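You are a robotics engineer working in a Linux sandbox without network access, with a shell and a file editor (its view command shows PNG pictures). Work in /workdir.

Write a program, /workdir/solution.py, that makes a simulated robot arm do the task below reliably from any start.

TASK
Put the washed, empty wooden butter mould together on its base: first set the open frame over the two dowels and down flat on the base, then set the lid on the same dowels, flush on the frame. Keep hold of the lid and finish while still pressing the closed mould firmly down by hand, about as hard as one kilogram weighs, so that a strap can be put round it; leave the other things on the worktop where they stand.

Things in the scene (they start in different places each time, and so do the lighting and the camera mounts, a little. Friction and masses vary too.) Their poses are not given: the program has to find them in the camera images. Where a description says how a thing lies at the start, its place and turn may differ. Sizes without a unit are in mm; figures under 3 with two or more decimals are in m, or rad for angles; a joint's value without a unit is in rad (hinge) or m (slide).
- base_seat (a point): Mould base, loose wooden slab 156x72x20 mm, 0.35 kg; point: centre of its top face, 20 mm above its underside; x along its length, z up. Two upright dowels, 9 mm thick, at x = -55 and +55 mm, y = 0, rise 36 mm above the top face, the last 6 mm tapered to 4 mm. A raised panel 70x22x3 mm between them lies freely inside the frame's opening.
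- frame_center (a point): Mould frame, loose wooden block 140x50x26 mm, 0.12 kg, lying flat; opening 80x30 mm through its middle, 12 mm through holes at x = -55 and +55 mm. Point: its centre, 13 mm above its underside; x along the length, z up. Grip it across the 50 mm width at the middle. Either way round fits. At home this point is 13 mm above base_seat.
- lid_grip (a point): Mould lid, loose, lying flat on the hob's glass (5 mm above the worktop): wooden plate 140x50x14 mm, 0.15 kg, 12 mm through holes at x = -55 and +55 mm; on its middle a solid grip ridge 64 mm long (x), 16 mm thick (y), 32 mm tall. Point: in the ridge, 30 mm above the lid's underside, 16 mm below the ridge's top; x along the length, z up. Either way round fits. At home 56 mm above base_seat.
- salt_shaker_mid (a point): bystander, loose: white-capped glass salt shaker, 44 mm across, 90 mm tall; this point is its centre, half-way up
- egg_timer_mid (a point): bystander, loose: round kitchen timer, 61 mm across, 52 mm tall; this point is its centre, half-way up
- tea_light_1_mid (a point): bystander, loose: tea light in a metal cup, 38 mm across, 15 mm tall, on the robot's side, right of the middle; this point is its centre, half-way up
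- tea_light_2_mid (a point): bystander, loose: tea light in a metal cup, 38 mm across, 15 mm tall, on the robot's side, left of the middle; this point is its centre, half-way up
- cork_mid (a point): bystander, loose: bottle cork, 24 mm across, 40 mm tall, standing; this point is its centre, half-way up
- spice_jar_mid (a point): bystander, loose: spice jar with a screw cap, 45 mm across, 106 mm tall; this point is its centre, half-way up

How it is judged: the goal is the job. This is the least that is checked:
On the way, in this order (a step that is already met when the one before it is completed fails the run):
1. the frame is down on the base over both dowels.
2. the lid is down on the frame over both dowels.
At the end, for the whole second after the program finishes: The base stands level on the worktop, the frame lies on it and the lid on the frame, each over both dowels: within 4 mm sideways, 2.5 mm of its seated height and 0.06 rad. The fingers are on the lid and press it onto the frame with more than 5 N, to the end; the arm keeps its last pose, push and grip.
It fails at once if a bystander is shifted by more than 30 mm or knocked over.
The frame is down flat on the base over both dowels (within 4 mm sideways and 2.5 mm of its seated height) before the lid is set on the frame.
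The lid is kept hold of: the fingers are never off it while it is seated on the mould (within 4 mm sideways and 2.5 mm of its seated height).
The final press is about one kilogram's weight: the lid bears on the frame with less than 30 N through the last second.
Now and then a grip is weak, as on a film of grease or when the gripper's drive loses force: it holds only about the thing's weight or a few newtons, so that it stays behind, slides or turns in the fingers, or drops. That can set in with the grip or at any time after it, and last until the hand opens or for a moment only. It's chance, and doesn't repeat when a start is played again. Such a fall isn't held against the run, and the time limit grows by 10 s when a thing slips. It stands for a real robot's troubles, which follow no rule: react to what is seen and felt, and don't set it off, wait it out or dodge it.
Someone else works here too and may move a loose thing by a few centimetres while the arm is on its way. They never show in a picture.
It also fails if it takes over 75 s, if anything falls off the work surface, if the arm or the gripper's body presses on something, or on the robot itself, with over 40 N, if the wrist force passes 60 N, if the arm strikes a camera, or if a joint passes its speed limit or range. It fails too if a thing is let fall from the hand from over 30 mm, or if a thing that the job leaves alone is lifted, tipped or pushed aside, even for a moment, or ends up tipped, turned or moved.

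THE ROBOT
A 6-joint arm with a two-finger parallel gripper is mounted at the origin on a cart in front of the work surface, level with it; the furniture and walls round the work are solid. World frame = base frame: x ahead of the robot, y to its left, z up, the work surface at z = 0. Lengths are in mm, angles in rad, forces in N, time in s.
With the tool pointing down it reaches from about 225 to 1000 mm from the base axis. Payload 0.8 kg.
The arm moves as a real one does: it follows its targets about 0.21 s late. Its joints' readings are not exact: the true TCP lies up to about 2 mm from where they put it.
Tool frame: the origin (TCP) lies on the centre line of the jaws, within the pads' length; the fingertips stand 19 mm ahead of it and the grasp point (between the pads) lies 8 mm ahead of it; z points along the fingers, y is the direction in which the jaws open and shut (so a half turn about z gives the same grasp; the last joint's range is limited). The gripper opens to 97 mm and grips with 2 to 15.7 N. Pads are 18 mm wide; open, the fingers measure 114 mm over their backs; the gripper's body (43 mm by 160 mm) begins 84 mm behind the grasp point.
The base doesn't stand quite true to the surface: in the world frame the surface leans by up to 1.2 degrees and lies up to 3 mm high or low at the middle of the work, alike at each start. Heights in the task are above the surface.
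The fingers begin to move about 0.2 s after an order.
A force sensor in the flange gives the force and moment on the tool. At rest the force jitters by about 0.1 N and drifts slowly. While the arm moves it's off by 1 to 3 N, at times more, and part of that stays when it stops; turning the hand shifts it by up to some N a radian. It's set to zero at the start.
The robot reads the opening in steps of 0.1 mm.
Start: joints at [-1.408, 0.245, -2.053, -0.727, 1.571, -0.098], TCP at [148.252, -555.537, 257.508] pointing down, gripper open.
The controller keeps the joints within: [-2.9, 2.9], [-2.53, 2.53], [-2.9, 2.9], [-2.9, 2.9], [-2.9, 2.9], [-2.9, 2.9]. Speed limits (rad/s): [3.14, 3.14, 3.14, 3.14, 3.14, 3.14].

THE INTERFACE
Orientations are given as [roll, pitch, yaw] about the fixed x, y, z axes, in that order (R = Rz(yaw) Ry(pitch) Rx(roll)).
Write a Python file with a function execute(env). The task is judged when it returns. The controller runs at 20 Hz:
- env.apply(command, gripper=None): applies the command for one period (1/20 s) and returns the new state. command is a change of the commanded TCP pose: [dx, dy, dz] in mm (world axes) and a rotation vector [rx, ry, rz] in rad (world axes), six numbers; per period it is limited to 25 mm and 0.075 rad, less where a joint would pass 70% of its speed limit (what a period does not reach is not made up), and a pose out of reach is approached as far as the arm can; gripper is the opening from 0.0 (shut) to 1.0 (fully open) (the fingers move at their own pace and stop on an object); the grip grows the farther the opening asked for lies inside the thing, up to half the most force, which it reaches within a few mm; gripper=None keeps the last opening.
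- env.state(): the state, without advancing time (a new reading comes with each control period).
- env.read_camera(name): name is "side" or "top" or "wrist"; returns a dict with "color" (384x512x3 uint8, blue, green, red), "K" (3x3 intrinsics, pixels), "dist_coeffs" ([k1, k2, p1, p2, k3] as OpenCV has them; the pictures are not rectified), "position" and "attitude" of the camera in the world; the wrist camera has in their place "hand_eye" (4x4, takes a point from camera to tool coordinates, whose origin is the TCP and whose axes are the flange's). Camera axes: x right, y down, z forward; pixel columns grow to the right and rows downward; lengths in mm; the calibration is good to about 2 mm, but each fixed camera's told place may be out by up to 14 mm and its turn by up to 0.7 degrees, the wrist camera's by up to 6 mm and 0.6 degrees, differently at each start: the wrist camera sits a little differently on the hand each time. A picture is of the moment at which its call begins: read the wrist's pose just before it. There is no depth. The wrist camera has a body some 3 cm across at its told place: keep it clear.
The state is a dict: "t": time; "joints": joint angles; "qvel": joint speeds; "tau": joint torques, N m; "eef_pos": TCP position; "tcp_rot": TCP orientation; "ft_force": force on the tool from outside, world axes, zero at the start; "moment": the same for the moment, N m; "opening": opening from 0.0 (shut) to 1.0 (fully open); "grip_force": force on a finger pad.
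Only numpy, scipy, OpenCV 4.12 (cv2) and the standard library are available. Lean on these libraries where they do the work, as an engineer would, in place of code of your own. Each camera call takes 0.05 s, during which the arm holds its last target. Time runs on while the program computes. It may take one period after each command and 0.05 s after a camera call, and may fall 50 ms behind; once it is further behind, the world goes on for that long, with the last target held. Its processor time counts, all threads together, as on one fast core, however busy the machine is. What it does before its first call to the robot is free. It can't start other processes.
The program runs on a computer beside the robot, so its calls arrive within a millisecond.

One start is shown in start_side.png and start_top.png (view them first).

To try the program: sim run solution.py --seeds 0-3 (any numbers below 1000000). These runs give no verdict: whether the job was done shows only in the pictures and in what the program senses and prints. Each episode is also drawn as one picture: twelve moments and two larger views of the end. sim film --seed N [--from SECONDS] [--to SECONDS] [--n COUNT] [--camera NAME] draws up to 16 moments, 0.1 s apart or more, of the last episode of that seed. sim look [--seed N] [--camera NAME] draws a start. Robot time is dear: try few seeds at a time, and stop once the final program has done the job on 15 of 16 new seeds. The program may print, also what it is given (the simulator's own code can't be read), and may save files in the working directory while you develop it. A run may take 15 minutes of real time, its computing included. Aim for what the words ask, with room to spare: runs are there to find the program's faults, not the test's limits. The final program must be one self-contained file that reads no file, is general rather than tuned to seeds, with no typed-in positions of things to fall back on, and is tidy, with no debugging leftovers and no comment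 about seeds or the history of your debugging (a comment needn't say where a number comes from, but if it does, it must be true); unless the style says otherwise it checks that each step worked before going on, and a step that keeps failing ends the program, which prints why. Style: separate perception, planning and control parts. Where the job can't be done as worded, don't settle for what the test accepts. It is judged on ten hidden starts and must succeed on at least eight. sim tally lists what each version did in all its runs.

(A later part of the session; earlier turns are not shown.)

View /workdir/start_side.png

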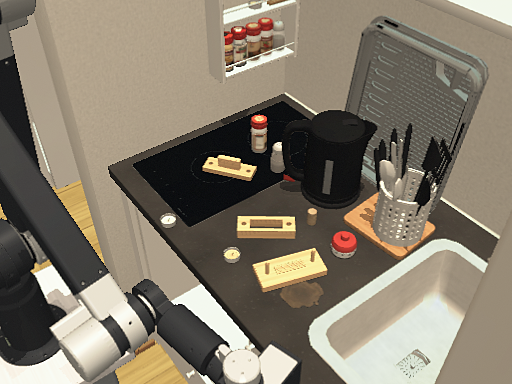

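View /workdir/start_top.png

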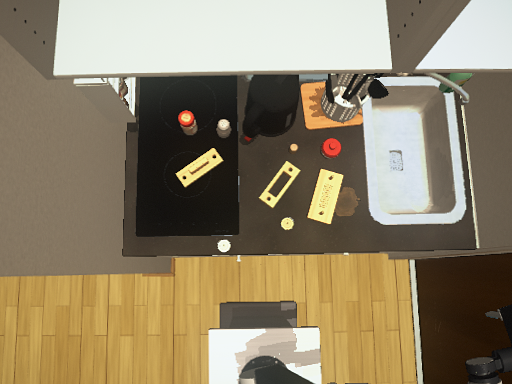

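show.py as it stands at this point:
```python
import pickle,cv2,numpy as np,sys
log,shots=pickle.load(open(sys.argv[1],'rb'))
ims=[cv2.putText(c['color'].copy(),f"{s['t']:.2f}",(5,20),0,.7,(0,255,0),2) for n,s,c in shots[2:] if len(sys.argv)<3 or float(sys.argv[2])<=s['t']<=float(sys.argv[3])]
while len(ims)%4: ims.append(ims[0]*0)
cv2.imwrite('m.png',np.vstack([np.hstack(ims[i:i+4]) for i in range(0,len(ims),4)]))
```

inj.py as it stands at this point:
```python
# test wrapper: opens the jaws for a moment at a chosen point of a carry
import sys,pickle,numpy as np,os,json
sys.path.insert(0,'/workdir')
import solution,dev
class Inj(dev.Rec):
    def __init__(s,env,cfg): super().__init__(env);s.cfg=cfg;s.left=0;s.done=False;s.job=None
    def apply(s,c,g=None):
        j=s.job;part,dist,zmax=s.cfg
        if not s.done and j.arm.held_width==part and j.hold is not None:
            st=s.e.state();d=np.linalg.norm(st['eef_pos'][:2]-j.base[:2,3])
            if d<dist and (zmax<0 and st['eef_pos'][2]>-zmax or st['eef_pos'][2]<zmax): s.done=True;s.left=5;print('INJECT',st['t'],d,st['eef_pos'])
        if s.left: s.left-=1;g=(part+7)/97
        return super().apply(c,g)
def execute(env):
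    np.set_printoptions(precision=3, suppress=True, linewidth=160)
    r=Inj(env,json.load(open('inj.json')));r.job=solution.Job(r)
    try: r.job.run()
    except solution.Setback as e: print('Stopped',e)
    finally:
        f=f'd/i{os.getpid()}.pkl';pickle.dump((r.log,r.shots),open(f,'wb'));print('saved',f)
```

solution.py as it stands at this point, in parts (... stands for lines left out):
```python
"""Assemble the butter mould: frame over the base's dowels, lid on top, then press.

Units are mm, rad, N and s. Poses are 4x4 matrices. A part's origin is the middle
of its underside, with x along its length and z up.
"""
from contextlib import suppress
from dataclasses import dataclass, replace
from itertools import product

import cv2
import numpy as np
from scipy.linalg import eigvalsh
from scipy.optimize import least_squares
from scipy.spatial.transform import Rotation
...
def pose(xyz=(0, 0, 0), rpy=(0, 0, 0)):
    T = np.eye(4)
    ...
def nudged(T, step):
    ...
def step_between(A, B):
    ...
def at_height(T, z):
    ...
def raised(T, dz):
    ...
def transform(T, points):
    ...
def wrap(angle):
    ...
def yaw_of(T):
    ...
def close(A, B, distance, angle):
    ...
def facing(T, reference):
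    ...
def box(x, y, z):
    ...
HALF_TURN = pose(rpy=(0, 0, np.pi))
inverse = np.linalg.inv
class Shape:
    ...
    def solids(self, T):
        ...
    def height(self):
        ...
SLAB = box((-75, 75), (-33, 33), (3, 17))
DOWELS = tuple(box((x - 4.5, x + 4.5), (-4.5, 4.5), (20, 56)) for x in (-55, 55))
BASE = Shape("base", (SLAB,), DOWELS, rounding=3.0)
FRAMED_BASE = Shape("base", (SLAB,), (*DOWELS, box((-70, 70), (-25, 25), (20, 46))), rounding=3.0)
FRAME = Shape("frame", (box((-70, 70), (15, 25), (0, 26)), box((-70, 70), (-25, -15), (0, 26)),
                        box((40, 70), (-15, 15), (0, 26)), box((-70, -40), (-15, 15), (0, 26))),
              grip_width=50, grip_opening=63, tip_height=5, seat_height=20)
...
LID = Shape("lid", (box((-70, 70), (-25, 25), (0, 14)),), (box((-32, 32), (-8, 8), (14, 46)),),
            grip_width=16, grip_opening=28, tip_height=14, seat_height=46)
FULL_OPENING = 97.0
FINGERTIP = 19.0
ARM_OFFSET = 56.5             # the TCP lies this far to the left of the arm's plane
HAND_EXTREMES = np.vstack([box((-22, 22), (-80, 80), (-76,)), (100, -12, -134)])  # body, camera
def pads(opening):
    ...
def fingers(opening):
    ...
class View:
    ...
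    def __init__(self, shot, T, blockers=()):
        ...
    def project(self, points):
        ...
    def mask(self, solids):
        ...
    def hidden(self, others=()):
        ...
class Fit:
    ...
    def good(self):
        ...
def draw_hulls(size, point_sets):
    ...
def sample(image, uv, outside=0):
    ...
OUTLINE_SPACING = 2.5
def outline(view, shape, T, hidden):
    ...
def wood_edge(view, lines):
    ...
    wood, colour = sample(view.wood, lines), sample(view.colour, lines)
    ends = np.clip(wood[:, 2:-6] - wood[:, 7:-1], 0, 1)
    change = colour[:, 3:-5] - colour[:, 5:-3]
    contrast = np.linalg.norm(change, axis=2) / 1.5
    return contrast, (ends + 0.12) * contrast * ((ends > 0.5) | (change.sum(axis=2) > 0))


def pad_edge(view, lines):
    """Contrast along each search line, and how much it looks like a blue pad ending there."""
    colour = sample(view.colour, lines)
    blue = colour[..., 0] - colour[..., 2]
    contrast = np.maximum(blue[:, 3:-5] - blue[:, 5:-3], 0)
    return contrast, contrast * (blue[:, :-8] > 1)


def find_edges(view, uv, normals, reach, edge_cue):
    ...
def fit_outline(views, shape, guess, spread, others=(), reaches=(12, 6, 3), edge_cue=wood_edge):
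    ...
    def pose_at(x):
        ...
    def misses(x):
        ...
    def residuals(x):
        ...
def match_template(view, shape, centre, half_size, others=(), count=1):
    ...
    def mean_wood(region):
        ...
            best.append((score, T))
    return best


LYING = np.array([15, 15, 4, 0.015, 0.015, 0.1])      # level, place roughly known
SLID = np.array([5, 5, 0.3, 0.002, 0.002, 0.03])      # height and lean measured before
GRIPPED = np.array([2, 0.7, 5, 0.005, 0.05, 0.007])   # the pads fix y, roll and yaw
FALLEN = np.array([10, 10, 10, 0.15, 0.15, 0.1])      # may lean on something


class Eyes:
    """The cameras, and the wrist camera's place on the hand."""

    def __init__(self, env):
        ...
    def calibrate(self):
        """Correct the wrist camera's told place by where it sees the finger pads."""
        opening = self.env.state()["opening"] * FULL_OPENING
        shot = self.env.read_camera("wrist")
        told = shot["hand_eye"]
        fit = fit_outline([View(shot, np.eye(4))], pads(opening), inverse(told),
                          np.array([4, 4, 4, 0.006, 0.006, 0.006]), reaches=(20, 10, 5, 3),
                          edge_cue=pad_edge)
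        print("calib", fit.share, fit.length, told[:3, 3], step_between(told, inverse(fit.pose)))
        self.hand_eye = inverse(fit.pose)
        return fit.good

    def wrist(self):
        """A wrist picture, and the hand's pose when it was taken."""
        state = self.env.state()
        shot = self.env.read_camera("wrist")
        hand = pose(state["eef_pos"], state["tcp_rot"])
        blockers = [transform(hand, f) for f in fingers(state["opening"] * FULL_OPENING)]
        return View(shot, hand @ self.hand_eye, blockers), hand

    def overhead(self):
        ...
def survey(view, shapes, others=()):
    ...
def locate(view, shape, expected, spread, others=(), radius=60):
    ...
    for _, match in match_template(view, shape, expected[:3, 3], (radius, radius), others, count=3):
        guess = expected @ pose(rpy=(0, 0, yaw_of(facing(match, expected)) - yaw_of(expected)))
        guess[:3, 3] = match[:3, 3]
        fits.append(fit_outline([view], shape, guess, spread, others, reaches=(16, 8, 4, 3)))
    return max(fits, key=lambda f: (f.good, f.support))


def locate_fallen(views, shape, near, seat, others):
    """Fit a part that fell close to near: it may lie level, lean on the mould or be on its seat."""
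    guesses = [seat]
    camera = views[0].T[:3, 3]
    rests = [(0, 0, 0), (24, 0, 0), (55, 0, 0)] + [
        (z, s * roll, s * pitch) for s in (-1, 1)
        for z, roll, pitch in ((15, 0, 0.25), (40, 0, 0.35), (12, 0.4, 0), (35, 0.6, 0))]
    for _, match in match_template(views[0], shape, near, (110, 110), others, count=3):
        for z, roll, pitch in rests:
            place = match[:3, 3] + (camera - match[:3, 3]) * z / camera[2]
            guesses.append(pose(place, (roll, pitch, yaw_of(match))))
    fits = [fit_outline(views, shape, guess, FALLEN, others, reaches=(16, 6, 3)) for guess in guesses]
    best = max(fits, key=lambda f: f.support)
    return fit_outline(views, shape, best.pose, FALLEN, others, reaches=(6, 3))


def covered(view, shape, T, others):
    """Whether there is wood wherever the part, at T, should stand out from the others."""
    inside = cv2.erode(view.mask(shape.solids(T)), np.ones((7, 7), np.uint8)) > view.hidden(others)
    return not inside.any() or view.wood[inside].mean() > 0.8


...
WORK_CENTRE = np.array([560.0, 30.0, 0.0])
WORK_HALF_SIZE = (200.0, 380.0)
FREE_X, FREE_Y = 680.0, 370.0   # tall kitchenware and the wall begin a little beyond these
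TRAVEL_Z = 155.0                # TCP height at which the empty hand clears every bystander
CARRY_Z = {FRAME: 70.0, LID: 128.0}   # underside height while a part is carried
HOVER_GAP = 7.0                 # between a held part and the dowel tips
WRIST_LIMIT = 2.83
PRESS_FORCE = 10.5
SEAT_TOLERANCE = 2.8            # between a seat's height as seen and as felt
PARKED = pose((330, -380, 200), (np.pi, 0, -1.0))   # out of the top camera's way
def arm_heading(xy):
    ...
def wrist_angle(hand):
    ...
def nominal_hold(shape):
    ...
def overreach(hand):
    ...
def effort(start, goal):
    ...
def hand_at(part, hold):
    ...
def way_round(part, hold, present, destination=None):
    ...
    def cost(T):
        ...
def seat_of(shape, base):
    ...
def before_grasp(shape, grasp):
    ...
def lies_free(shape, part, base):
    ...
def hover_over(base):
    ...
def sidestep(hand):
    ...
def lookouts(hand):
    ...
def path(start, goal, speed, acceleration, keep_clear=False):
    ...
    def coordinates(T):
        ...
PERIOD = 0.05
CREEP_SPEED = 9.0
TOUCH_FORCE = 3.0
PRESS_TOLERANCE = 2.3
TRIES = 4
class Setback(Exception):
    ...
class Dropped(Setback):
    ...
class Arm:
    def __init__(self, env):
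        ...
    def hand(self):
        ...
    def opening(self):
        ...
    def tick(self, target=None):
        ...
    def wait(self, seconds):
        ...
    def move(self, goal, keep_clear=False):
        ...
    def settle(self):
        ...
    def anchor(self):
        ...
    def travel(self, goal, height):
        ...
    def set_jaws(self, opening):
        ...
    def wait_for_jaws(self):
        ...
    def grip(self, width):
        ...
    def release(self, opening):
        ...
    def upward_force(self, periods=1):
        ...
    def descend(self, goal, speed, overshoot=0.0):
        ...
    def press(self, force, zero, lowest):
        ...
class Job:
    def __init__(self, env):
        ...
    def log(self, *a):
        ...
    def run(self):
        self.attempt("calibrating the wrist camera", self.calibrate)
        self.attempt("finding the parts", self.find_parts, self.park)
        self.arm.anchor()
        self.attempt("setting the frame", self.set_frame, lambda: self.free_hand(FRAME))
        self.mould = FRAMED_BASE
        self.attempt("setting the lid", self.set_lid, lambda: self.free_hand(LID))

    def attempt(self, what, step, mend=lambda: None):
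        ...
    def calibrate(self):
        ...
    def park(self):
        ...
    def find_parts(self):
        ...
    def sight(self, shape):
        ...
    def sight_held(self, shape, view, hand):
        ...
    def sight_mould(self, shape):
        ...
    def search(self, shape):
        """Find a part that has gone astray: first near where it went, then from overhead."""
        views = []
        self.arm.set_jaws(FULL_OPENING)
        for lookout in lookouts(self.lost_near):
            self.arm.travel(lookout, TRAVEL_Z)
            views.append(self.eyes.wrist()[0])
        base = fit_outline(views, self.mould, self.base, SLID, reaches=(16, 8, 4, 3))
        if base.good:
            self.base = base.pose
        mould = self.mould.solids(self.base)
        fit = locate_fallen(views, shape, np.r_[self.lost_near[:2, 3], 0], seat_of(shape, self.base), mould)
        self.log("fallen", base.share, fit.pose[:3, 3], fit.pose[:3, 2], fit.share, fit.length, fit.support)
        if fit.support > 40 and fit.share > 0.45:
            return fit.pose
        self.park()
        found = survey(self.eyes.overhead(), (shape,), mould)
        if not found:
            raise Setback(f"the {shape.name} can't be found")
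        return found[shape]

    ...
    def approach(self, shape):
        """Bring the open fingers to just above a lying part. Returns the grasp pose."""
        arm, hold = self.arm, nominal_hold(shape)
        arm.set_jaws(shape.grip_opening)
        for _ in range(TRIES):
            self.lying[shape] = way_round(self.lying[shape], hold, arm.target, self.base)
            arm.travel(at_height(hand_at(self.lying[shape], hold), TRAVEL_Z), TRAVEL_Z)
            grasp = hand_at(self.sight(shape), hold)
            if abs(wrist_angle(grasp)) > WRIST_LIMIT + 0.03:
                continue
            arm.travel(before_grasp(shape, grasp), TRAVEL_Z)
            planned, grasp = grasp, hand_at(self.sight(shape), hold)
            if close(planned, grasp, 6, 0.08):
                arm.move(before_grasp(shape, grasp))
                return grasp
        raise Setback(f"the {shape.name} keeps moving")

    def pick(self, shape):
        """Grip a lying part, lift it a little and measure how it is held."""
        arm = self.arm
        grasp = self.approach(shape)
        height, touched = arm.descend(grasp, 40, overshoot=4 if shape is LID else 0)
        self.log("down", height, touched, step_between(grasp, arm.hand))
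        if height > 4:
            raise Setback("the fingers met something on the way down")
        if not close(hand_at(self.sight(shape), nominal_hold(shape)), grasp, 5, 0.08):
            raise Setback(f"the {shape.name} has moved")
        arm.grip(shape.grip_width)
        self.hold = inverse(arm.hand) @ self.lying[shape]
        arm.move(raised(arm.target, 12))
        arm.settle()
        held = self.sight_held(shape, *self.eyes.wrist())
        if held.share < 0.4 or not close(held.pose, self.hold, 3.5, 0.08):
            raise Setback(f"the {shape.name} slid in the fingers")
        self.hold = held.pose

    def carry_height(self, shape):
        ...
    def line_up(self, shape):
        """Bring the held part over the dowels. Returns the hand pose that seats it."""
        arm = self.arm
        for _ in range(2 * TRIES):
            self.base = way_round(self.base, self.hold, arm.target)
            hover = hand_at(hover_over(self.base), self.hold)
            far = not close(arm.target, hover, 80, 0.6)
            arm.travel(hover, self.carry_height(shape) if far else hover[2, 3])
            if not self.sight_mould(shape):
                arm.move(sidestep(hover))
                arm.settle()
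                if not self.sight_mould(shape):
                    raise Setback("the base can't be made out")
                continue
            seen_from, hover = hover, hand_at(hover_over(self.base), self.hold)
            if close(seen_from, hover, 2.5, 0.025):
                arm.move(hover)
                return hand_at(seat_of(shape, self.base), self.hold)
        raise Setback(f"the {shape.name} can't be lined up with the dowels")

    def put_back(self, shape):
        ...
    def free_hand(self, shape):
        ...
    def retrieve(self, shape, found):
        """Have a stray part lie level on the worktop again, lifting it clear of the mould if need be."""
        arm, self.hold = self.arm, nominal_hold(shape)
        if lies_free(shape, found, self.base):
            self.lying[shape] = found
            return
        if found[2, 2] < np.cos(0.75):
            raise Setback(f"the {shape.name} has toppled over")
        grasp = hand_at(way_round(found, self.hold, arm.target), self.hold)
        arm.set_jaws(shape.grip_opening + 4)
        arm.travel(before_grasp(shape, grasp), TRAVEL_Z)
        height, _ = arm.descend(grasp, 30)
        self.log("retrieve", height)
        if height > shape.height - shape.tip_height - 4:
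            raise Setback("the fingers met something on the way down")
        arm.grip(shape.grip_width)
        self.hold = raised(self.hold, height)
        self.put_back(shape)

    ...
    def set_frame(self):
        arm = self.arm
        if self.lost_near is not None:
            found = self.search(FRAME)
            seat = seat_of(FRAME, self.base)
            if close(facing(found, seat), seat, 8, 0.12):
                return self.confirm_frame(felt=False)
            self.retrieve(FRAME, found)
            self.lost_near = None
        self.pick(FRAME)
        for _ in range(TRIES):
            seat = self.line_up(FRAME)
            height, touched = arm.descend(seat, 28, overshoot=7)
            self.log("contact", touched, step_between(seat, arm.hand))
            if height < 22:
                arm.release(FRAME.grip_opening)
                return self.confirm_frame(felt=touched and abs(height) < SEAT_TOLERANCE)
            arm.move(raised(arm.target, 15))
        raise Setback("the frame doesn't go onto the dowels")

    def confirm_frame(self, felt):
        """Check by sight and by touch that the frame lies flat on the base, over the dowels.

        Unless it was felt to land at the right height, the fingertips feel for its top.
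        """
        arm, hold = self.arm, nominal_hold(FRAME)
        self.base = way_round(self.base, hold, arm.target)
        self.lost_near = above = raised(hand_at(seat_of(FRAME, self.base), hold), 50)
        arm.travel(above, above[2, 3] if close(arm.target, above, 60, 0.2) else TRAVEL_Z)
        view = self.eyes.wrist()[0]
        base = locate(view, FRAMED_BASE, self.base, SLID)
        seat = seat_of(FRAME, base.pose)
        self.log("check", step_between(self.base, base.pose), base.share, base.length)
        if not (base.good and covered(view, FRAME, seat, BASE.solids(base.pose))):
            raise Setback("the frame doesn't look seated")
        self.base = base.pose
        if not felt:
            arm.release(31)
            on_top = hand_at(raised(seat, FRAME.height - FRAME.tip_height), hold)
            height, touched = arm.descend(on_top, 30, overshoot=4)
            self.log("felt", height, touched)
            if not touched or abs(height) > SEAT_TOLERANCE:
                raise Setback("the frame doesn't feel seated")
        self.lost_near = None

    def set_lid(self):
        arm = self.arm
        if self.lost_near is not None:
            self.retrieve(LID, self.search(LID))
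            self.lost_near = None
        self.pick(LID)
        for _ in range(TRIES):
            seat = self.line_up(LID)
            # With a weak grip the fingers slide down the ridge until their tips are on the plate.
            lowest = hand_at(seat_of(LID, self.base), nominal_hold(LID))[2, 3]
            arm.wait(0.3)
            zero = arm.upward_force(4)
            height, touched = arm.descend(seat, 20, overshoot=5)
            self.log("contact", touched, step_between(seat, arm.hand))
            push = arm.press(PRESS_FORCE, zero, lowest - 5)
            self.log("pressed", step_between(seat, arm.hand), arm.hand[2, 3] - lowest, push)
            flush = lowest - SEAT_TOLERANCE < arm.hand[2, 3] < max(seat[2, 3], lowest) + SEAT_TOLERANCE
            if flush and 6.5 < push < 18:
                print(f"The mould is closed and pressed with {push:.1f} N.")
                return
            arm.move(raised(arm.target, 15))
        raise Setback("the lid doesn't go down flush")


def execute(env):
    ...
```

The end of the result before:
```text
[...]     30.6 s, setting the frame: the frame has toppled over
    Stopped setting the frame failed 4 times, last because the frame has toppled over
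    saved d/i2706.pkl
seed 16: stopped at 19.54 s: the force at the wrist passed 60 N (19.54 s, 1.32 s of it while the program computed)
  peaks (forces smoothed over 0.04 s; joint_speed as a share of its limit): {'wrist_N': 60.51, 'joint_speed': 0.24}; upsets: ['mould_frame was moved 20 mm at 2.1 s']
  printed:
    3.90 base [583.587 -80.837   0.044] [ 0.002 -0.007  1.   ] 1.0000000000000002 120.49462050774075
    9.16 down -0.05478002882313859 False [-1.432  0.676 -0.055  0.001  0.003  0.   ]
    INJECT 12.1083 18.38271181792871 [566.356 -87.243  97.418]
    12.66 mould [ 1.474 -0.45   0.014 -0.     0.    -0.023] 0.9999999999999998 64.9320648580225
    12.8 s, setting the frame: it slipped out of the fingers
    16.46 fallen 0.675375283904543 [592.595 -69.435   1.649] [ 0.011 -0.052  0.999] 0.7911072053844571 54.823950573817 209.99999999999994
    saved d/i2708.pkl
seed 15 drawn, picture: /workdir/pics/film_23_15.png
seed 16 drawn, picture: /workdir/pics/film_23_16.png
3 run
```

```bash
cd /workdir; python3 show.py d/i2706.pkl 11 27; cp m.png a.png; python3 show.py d/i2708.pkl 11 27; python3 - <<'E'
import pickle,cv2,numpy as np,solution as S
sh=pickle.load(open('d/i2705.pkl','rb'))[1][0]
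class E:
    def state(s): return sh[1]
    def read_camera(s,n): return sh[2]
S.Eyes(E()).calibrate();im=sh[2]['color'];print(im[310,140:195:3].tolist(),im[310,390:440:3].tolist())
cv2.imwrite('m2.png',cv2.resize(im,None,fx=2,fy=2))
cv2.imwrite('m.png',np.vstack([cv2.imread('a.png'),cv2.imread('m.png')]))
E
sim film --seed 15 --from 12 --to 22 --n 12 --camera side;sim film --seed 16 --from 12 --to 19.5 --n 8 --camera side
```

View /workdir/m.png

View /workdir/m2.png

```text
calib 0.3258236135772785 22.96415530567346 [  84.42485525  -12.52506267 -134.304949  ] [ 3.28304431e+00 -2.21378787e+00  2.12328663e+00 -6.03549682e-03
 -5.27159739e-04 -9.20002695e-04]
[[54, 58, 65], [52, 55, 61], [54, 61, 65], [50, 55, 61], [51, 55, 65], [56, 54, 44], [56, 53, 44], [62, 62, 52], [68, 68, 54], [65, 61, 50], [71, 71, 60], [69, 68, 57], [69, 65, 55], [42, 88, 131], [50, 97, 146], [54, 105, 149], [52, 105, 150], [57, 110, 155], [50, 105, 149]] [[52, 97, 144], [49, 98, 143], [58, 108, 155], [45, 49, 45], [57, 60, 61], [53, 54, 53], [53, 51, 54], [49, 53, 52], [45, 44, 44], [50, 50, 50], [55, 55, 53], [52, 52, 49], [48, 51, 46], [55, 54, 53], [51, 52, 51], [55, 56, 50], [48, 57, 62]]
picture: /workdir/pics/part_0_15.png
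picture: /workdir/pics/part_1_16.png
```

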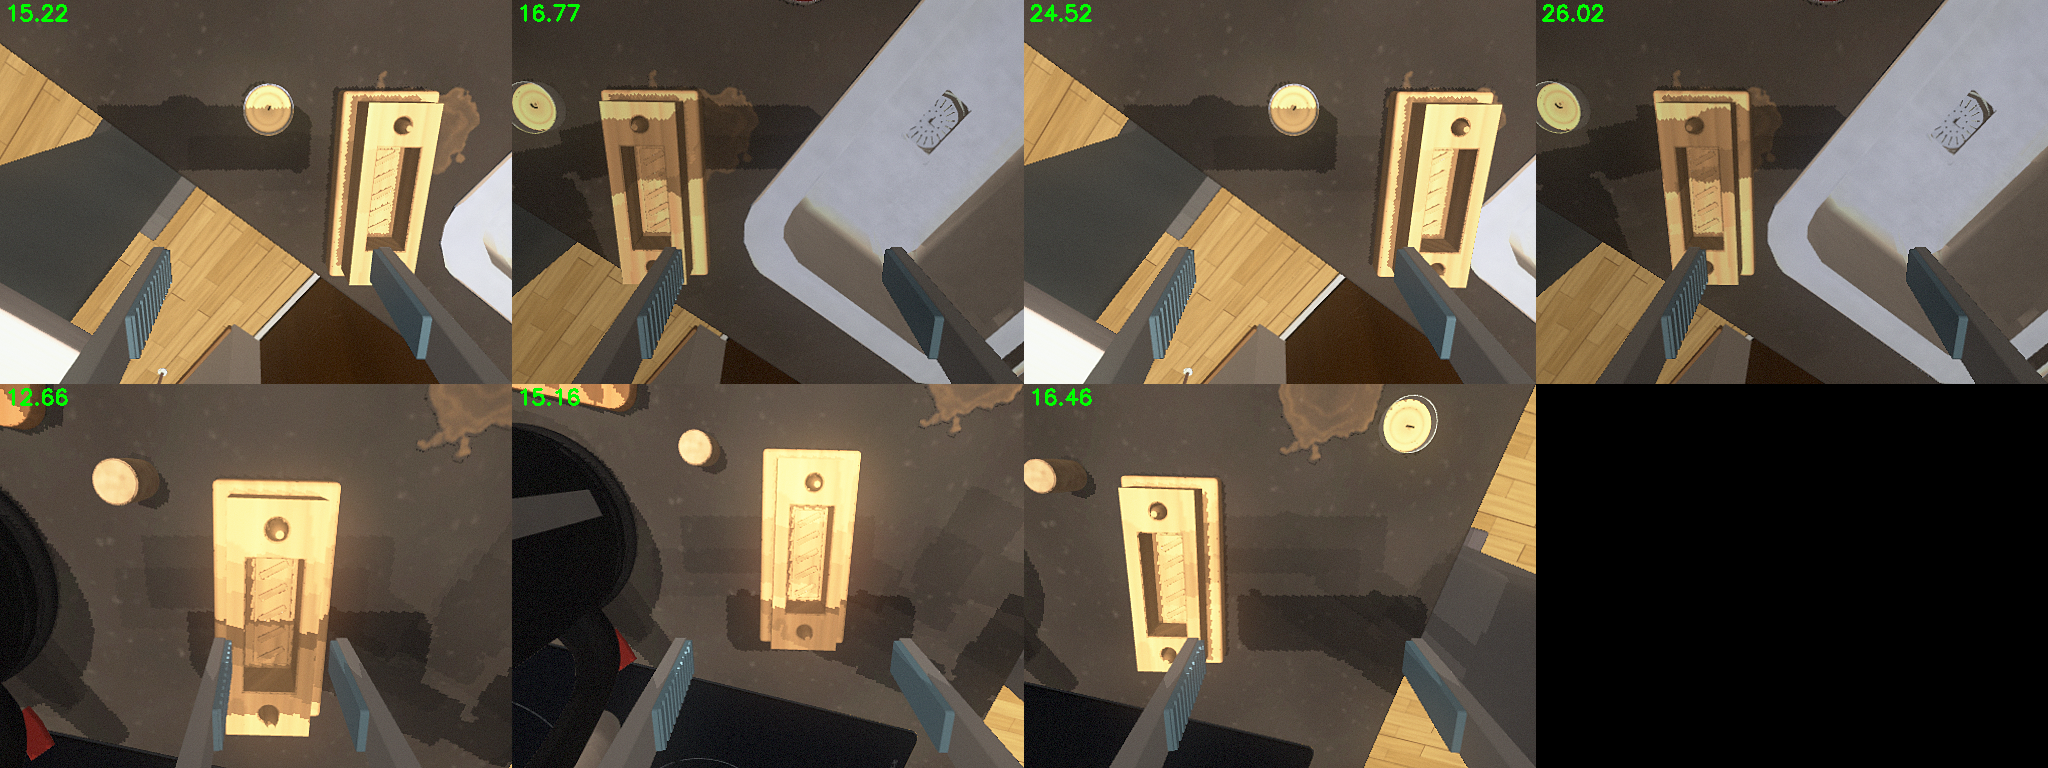

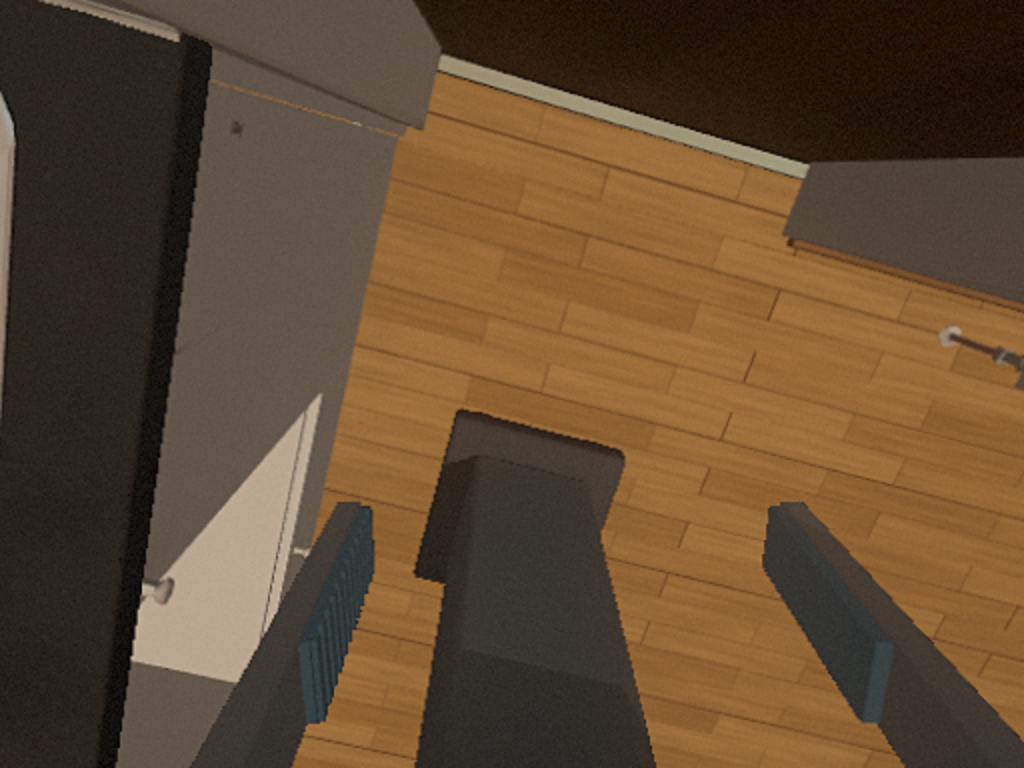

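```bash
cd /workdir; python3 - <<'E'
s=open('solution.py').read()
def rep(a,b,n=1):
    global s
    assert s.count(a)==n,(a,s.count(a))
    s=s.replace(a,b)
def span(a,b,new):
    global s
    i=s.index(a);j=s.index(b,i);s=s[:i]+new+s[j:]
rep("def pad_edge(view, lines):","def pad_edge(view, lines, tint):")
rep("like a blue pad ending there","like a pad bluer than tint ending")
rep("(blue[:, :-8] > 1)","(blue[:, :-8] > tint)")
rep("from itertools","from functools import partial\nfrom itertools")
span("        told = shot","    def wrist(",'''        view, told = View(shot, np.eye(4)), inverse(shot["hand_eye"])
        fits = [fit_outline([view], pads(opening), told, MOUNTED, reaches=(20, 10, 5, 3),
                            edge_cue=partial(pad_edge, tint=tint)) for tint in (7, 0, -6)]
        fit = max(fits, key=lambda f: f.support)
        print("calib", [round(f.share, 2) for f in fits], step_between(shot["hand_eye"], inverse(fit.pose)))
        self.hand_eye = inverse(fit.pose)
        return fit.good

''')
rep("FALLEN = np","MOUNTED = np.array([4, 4, 4, 0.006, 0.006, 0.006])    # the wrist camera's told place\nFALLEN = np")
rep('self.calibrate)','self.calibrate, self.park)')
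span("def locate_fallen","def covered",'''def rests_on(shape, T, mould, base):
    """Whether a part at T could be at rest: touching worktop or mould, and inside neither."""
    weights = np.array([np.kron(np.kron([1 - a, a], [1 - b, b]), [1 - c, c]) for a, b, c in
                        product(np.linspace(0, 1, 24), np.linspace(0, 1, 7), (0, 0.5, 1))])
    points = np.vstack([weights @ solid for solid in shape.solids(inverse(base) @ T)])

    def clearance(solid):
        return np.maximum(solid.min(axis=0) - points, points - solid.max(axis=0)).max(axis=1).min()

    return -5 < min(points[:, 2].min(), *map(clearance, mould.boxes + mould.trim)) < 9


def locate_fallen(views, shape, near, mould, base):
    """Fit a part that fell close to near; it may lie level or lean on the mould."""
    others, camera = mould.solids(base), views[0].T[:3, 3]
    rests = [(0, 0, 0), (24, 0, 0), (55, 0, 0)] + [
        (z, s * roll, s * pitch) for s in (-1, 1)
        for z, roll, pitch in ((15, 0, 0.25), (40, 0, 0.35), (12, 0.4, 0), (35, 0.6, 0))]
    guesses = [seat_of(shape, base)]
    for _, match in match_template(views[0], shape, near, (110, 110), others, count=3):
        for z, roll, pitch in rests:
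            place = match[:3, 3] + (camera - match[:3, 3]) * z / camera[2]
            guesses.append(pose(place, (roll, pitch, yaw_of(match))))
    fits = [fit_outline(views, shape, guess, FALLEN, others, reaches=(16, 8, 3, 3)) for guess in guesses]
    for fit in sorted(fits, key=lambda f: -f.support):
        if rests_on(shape, fit.pose, mould, base):
            return fit
    return Fit(guesses[0], 0.0, 0.0, 0.0)


''')
rep('''        mould = self.mould.solids(self.base)
        fit = locate_fallen(views, shape, np.r_[self.lost_near[:2, 3], 0], seat_of(shape, self.base), mould)
''','''        fit = locate_fallen(views, shape, np.r_[self.lost_near[:2, 3], 0], self.mould, self.base)
''')
rep("(shape,), mould)","(shape,), self.mould.solids(self.base))")
rep("arm.travel(before_grasp(shape, grasp), TRAVEL_Z)\n        height, _","arm.travel(grasp @ pose((0, 0, (grasp[2, 3] - SAFE_Z) / -grasp[2, 2])), TRAVEL_Z)\n        height, _")
rep("CARRY_Z =","SAFE_Z = 128.0                  # TCP height at which the fingers clear anything on the mould\nCARRY_Z =")
span("        if self.lost_near is not None:\n            found","        self.pick(FRAME)",'''        if self.lost_near is not None:
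            if np.linalg.norm(self.lost_near[:2, 3] - self.base[:2, 3]) < 40 and self.frame_seated(felt=False):
                return
            self.retrieve(FRAME, self.search(FRAME))
''')
rep("                return self.confirm_frame(felt=touched and abs(height) < SEAT_TOLERANCE)\n",'''                if self.frame_seated(felt=touched and abs(height) < SEAT_TOLERANCE):
                    return
                self.lost_near = seat
                raise Setback("the frame isn't flat on the base")
''')
span("    def confirm_frame","    def set_lid",'''    def frame_seated(self, felt):
        """Whether, by sight and by touch, the frame lies flat on the base over the dowels.

        Unless it was felt to land at the right height, the fingertips feel for its top.
        """
        arm, hold = self.arm, nominal_hold(FRAME)
        self.base = way_round(self.base, hold, arm.target)
        arm.travel(at_height(hand_at(self.base, hold), SAFE_Z), SAFE_Z)
        view = self.eyes.wrist()[0]
        base = locate(view, FRAMED_BASE, self.base, SLID)
        seat = seat_of(FRAME, base.pose)
        self.log("check", step_between(self.base, base.pose), base.share, base.length, covered(view, FRAME, seat, BASE.solids(base.pose)))
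        if not (base.good and covered(view, FRAME, seat, BASE.solids(base.pose))):
            return False
        self.base = base.pose
        if felt:
            return True
        arm.release(31)
        on_top = hand_at(raised(seat, FRAME.height - FRAME.tip_height), hold)
        height, touched = arm.descend(on_top, 30, overshoot=4)
        self.log("felt", height, touched)
        return touched and abs(height) < SEAT_TOLERANCE

''')
rep("        self.mould = FRAMED_BASE\n","        self.mould, self.lost_near = FRAMED_BASE, None\n")
rep("            self.retrieve(LID, self.search(LID))\n            self.lost_near = None\n","            self.retrieve(LID, self.search(LID))\n")
rep('''        arm = self.arm
        grasp = self.approach(shape)''','''        arm, self.lost_near = self.arm, None
        grasp = self.approach(shape)''')
open('solution.py','w').write(s)
E
python3 - <<'E'
import pickle,glob,numpy as np,solution as S
np.set_printoptions(precision=3,suppress=True,linewidth=150)
for f in sorted(glob.glob('d/[ri]*.pkl')):
    sh=pickle.load(open(f,'rb'))[1][0]
    class E:
        def state(s): return sh[1]
        def read_camera(s,n): return sh[2]
    print(f,end=' ');S.Eyes(E()).calibrate()
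E
echo '[50,42,999]' > inj.json; sim run inj.py --seeds 14,15,16 2>&1 | grep -v -e sight -e survey -e held
```

```text
d/i2604.pkl calib [np.float64(1.0), np.float64(1.0), np.float64(1.0)] [ 5.294 -1.426 -0.928  0.003  0.002 -0.002]
d/i2605.pkl calib [np.float64(1.0), np.float64(1.0), np.float64(1.0)] [-1.692 -0.643  4.434 -0.007  0.003 -0.003]
d/i2608.pkl calib [np.float64(1.0), np.float64(1.0), np.float64(1.0)] [ 1.107 -3.019  3.87   0.001 -0.003 -0.003]
d/i2705.pkl calib [np.float64(0.18), np.float64(0.47), np.float64(0.91)] [ 3.287 -2.331  2.134 -0.006 -0.    -0.002]
d/i2706.pkl calib [np.float64(0.78), np.float64(1.0), np.float64(1.0)] [-1.003  4.473  4.312 -0.007  0.006 -0.002]
d/i2708.pkl calib [np.float64(0.18), np.float64(0.75), np.float64(1.0)] [ 3.391  0.705  4.103 -0.001  0.003 -0.003]
d/r0_2047.pkl calib [np.float64(0.41), np.float64(0.89), np.float64(0.98)] [ 2.758  3.563  1.788 -0.005  0.002  0.001]
d/r10_2395.pkl calib [np.float64(0.93), np.float64(0.92), np.float64(0.92)] [ 2.025  1.902  2.258  0.001  0.001 -0.005]
d/r11_2396.pkl calib [np.float64(0.51), np.float64(0.92), np.float64(1.0)] [ 0.998 -2.723  2.805 -0.002 -0.003 -0.002]
d/r12_2428.pkl calib [np.float64(1.0), np.float64(1.0), np.float64(1.0)] [ 5.294 -1.426 -0.928  0.003  0.002 -0.002]
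d/r13_2425.pkl calib [np.float64(0.95), np.float64(0.95), np.float64(0.93)] [ 4.266  2.877 -1.934 -0.008  0.001  0.001]
d/r1_2046.pkl calib [np.float64(1.0), np.float64(1.0), np.float64(1.0)] [ 3.667 -3.244  2.743 -0.011  0.001  0.001]
d/r2_2170.pkl calib [np.float64(0.86), np.float64(1.0), np.float64(1.0)] [-0.679 -0.329 -4.039 -0.005  0.003  0.005]
d/r3_2168.pkl calib [np.float64(1.0), np.float64(1.0), np.float64(1.0)] [ 5.026 -1.003  0.311  0.001  0.001 -0.004]
d/r4_2169.pkl calib [np.float64(1.0), np.float64(1.0), np.float64(1.0)] [-0.138 -1.142  3.195 -0.007  0.003 -0.001]
d/r5_2201.pkl calib [np.float64(1.0), np.float64(1.0), np.float64(1.0)] [ 0.389 -2.637  5.191 -0.007  0.002  0.   ]
d/r6_2209.pkl calib [np.float64(0.97), np.float64(0.97), np.float64(0.97)] [ 0.219  1.854  1.939 -0.002  0.005  0.004]
d/r7_2172.pkl calib [np.float64(1.0), np.float64(1.0), np.float64(1.0)] [-3.604 -1.993 -1.887 -0.002  0.002 -0.005]
d/r8_2393.pkl calib [np.float64(1.0), np.float64(1.0), np.float64(1.0)] [-3.604 -1.993 -1.887 -0.002  0.002 -0.005]
d/r9_2392.pkl calib [np.float64(0.86), np.float64(1.0), np.float64(1.0)] [-0.679 -0.329 -4.039 -0.005  0.003  0.005]
seed 14: ran (50.25 s, 0.75 s of it while the program computed)
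  peaks (forces smoothed over 0.04 s; joint_speed as a share of its limit): {'wrist_N': 11.99, 'joint_speed': 0.27}
  printed:
    calib [np.float64(0.18), np.float64(0.47), np.float64(0.91)] [ 3.287 -2.331  2.134 -0.006 -0.    -0.002]
    4.16 base [534.741  -1.877   1.852] [ 0.006 -0.001  1.   ] 0.9999999999999997 117.72325051230374
    9.51 down 0.270502631107842 False [-0.262 -0.01   0.271  0.     0.001 -0.   ]
    10.8 s, setting the frame: the frame slid in the fingers
    17.61 down 0.17737987293580915 False [-0.441  0.125  0.177  0.     0.001 -0.   ]
    18.9 s, setting the frame: the frame slid in the fingers
    25.66 down 0.28609672002630404 False [-0.225  0.017  0.286  0.     0.001  0.001]
    INJECT 28.7083 36.218420646712126 [547.064 -35.934  93.841]
    29.3 s, setting the frame: it slipped out of the fingers
    31.56 check [-0.279  0.608 -0.078  0.    -0.    -0.008] 0.9501359903826024 72.9749327813242 True
    35.11 felt 0.7362878640746118 True
    40.90 down -0.41624434499074425 True [ 0.298 -0.744 -0.416  0.    -0.002 -0.001]
    45.55 mould [-0.103  0.152  0.051 -0.    -0.     0.   ] 0.9999999999999999 64.97473749517938
    47.55 contact True [ 0.768 -0.229  1.496 -0.    -0.004 -0.   ]
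    48.95 pressed [ 0.891 -0.234  1.484 -0.    -0.004 -0.   ] 0.8143497754998634 10.06920201611739
    The mould is closed and pressed with 10.1 N.
    saved d/i2825.pkl
seed 15: ran (63.97 s, 2.77 s of it while the program computed)
  peaks (forces smoothed over 0.04 s; joint_speed as a share of its limit): {'wrist_N': 10.55, 'joint_speed': 0.5}
  printed:
    calib [np.float64(0.78), np.float64(1.0), np.float64(1.0)] [-1.003  4.473  4.312 -0.007  0.006 -0.002]
    3.65 base [ 457.402 -256.098   -1.81 ] [0.008 0.002 1.   ] 0.9751476670582565 120.39430727944973
    8.92 down -0.04570017511481694 False [-1.019  0.065 -0.046  0.001  0.002 -0.   ]
    INJECT 11.9167 38.476874966043546 [ 482.409 -226.855   95.202]
    12.5 s, setting the frame: it slipped out of the fingers
    14.77 check [-1.335  2.044  0.047  0.     0.     0.001] 0.4836825686156716 64.75148378298293 True
    19.00 felt -3.9760822067940467 False
    22.35 fallen 0.4942357674148265 [ 461.613 -246.901   26.496] [ 0.373 -0.474  0.798] 0.7390970064050577 187.88742209871828 367.5000000000001
    28.20 retrieve 0.3545468373174643
    28.7 s, setting the frame: the jaws stopped at 54.7 mm instead of 50 mm
    31.50 check [-0.656  1.347 -0.445  0.    -0.     0.001] 0.9750527036441518 72.990133997168 False
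    34.60 fallen 0.8793474494890382 [ 506.582 -303.716    1.625] [-0.01   0.035  0.999] 0.6791373337254502 268.06620469833103 732.4999999999964
    39.52 down -0.5514667532834459 False [-1.335  1.937 -0.551  0.002  0.003  0.001]
    42.97 mould [-0.072  0.376 -0.054 -0.     0.    -0.001] 1.0 14.967715583870934
    45.32 contact True [ 0.652 -0.03   0.971 -0.002 -0.003  0.   ]
    47.07 check [-0.138 -0.463 -0.663  0.     0.     0.001] 0.975056376049817 72.99663445755313 True
    53.47 down -0.5103957123426 True [ 0.274  0.154 -0.51   0.001 -0.002  0.   ]
    59.32 mould [ 0.147  0.351 -0.026 -0.     0.     0.   ] 0.9999999999999999 64.91043233645536
    61.27 contact True [ 0.407 -0.682  1.818 -0.002 -0.003 -0.   ]
    62.67 pressed [ 0.542 -0.775  1.818 -0.002 -0.003 -0.   ] 1.0213252540794144 10.650390457410623
    The mould is closed and pressed with 10.7 N.
    saved d/i2829.pkl
seed 16: ran (42.2 s, 0.85 s of it while the program computed)
  peaks (forces smoothed over 0.04 s; joint_speed as a share of its limit): {'wrist_N': 10.46, 'joint_speed': 0.24}; upsets: ['mould_frame was moved 20 mm at 2.1 s']
  printed:
    calib [np.float64(0.18), np.float64(0.75), np.float64(1.0)] [ 3.391  0.705  4.103 -0.001  0.003 -0.003]
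    4.01 base [583.469 -80.928   0.088] [ 0.002 -0.006  1.   ] 1.0000000000000002 117.99680122539536
    9.27 down 0.004420802398033885 False [-1.306  0.621  0.004  0.001  0.003  0.   ]
    10.5 s, setting the frame: the frame slid in the fingers
    17.47 down -0.00018893715397538813 False [-1.418  0.289 -0.     0.001  0.003 -0.   ]
    INJECT 20.2667 33.70529708462949 [551.611 -91.931  97.317]
    20.9 s, setting the frame: it slipped out of the fingers
    23.12 check [ 2.184  0.176  0.046 -0.     0.    -0.023] 0.9668988013150456 70.50138907018665 True
    26.67 felt 1.114902412337642 True
    32.46 down -0.5318516861756777 True [-0.057  0.511 -0.532  0.001 -0.002  0.001]
    37.50 mould [ 0.642  0.208  0.019 -0.     0.    -0.002] 1.0 64.9602355041633
    39.50 contact True [ 1.106 -0.75   1.661 -0.001 -0.003 -0.001]
    40.90 pressed [ 1.121 -0.756  1.642 -0.001 -0.004 -0.001] 1.2496625980286495 9.37766063729412
    The mould is closed and pressed with 9.4 N.
    saved d/i2828.pkl
seed 14 drawn, picture: /workdir/pics/film_26_14.png
seed 15 drawn, picture: /workdir/pics/film_26_15.png
seed 16 drawn, picture: /workdir/pics/film_26_16.png
3 run
```

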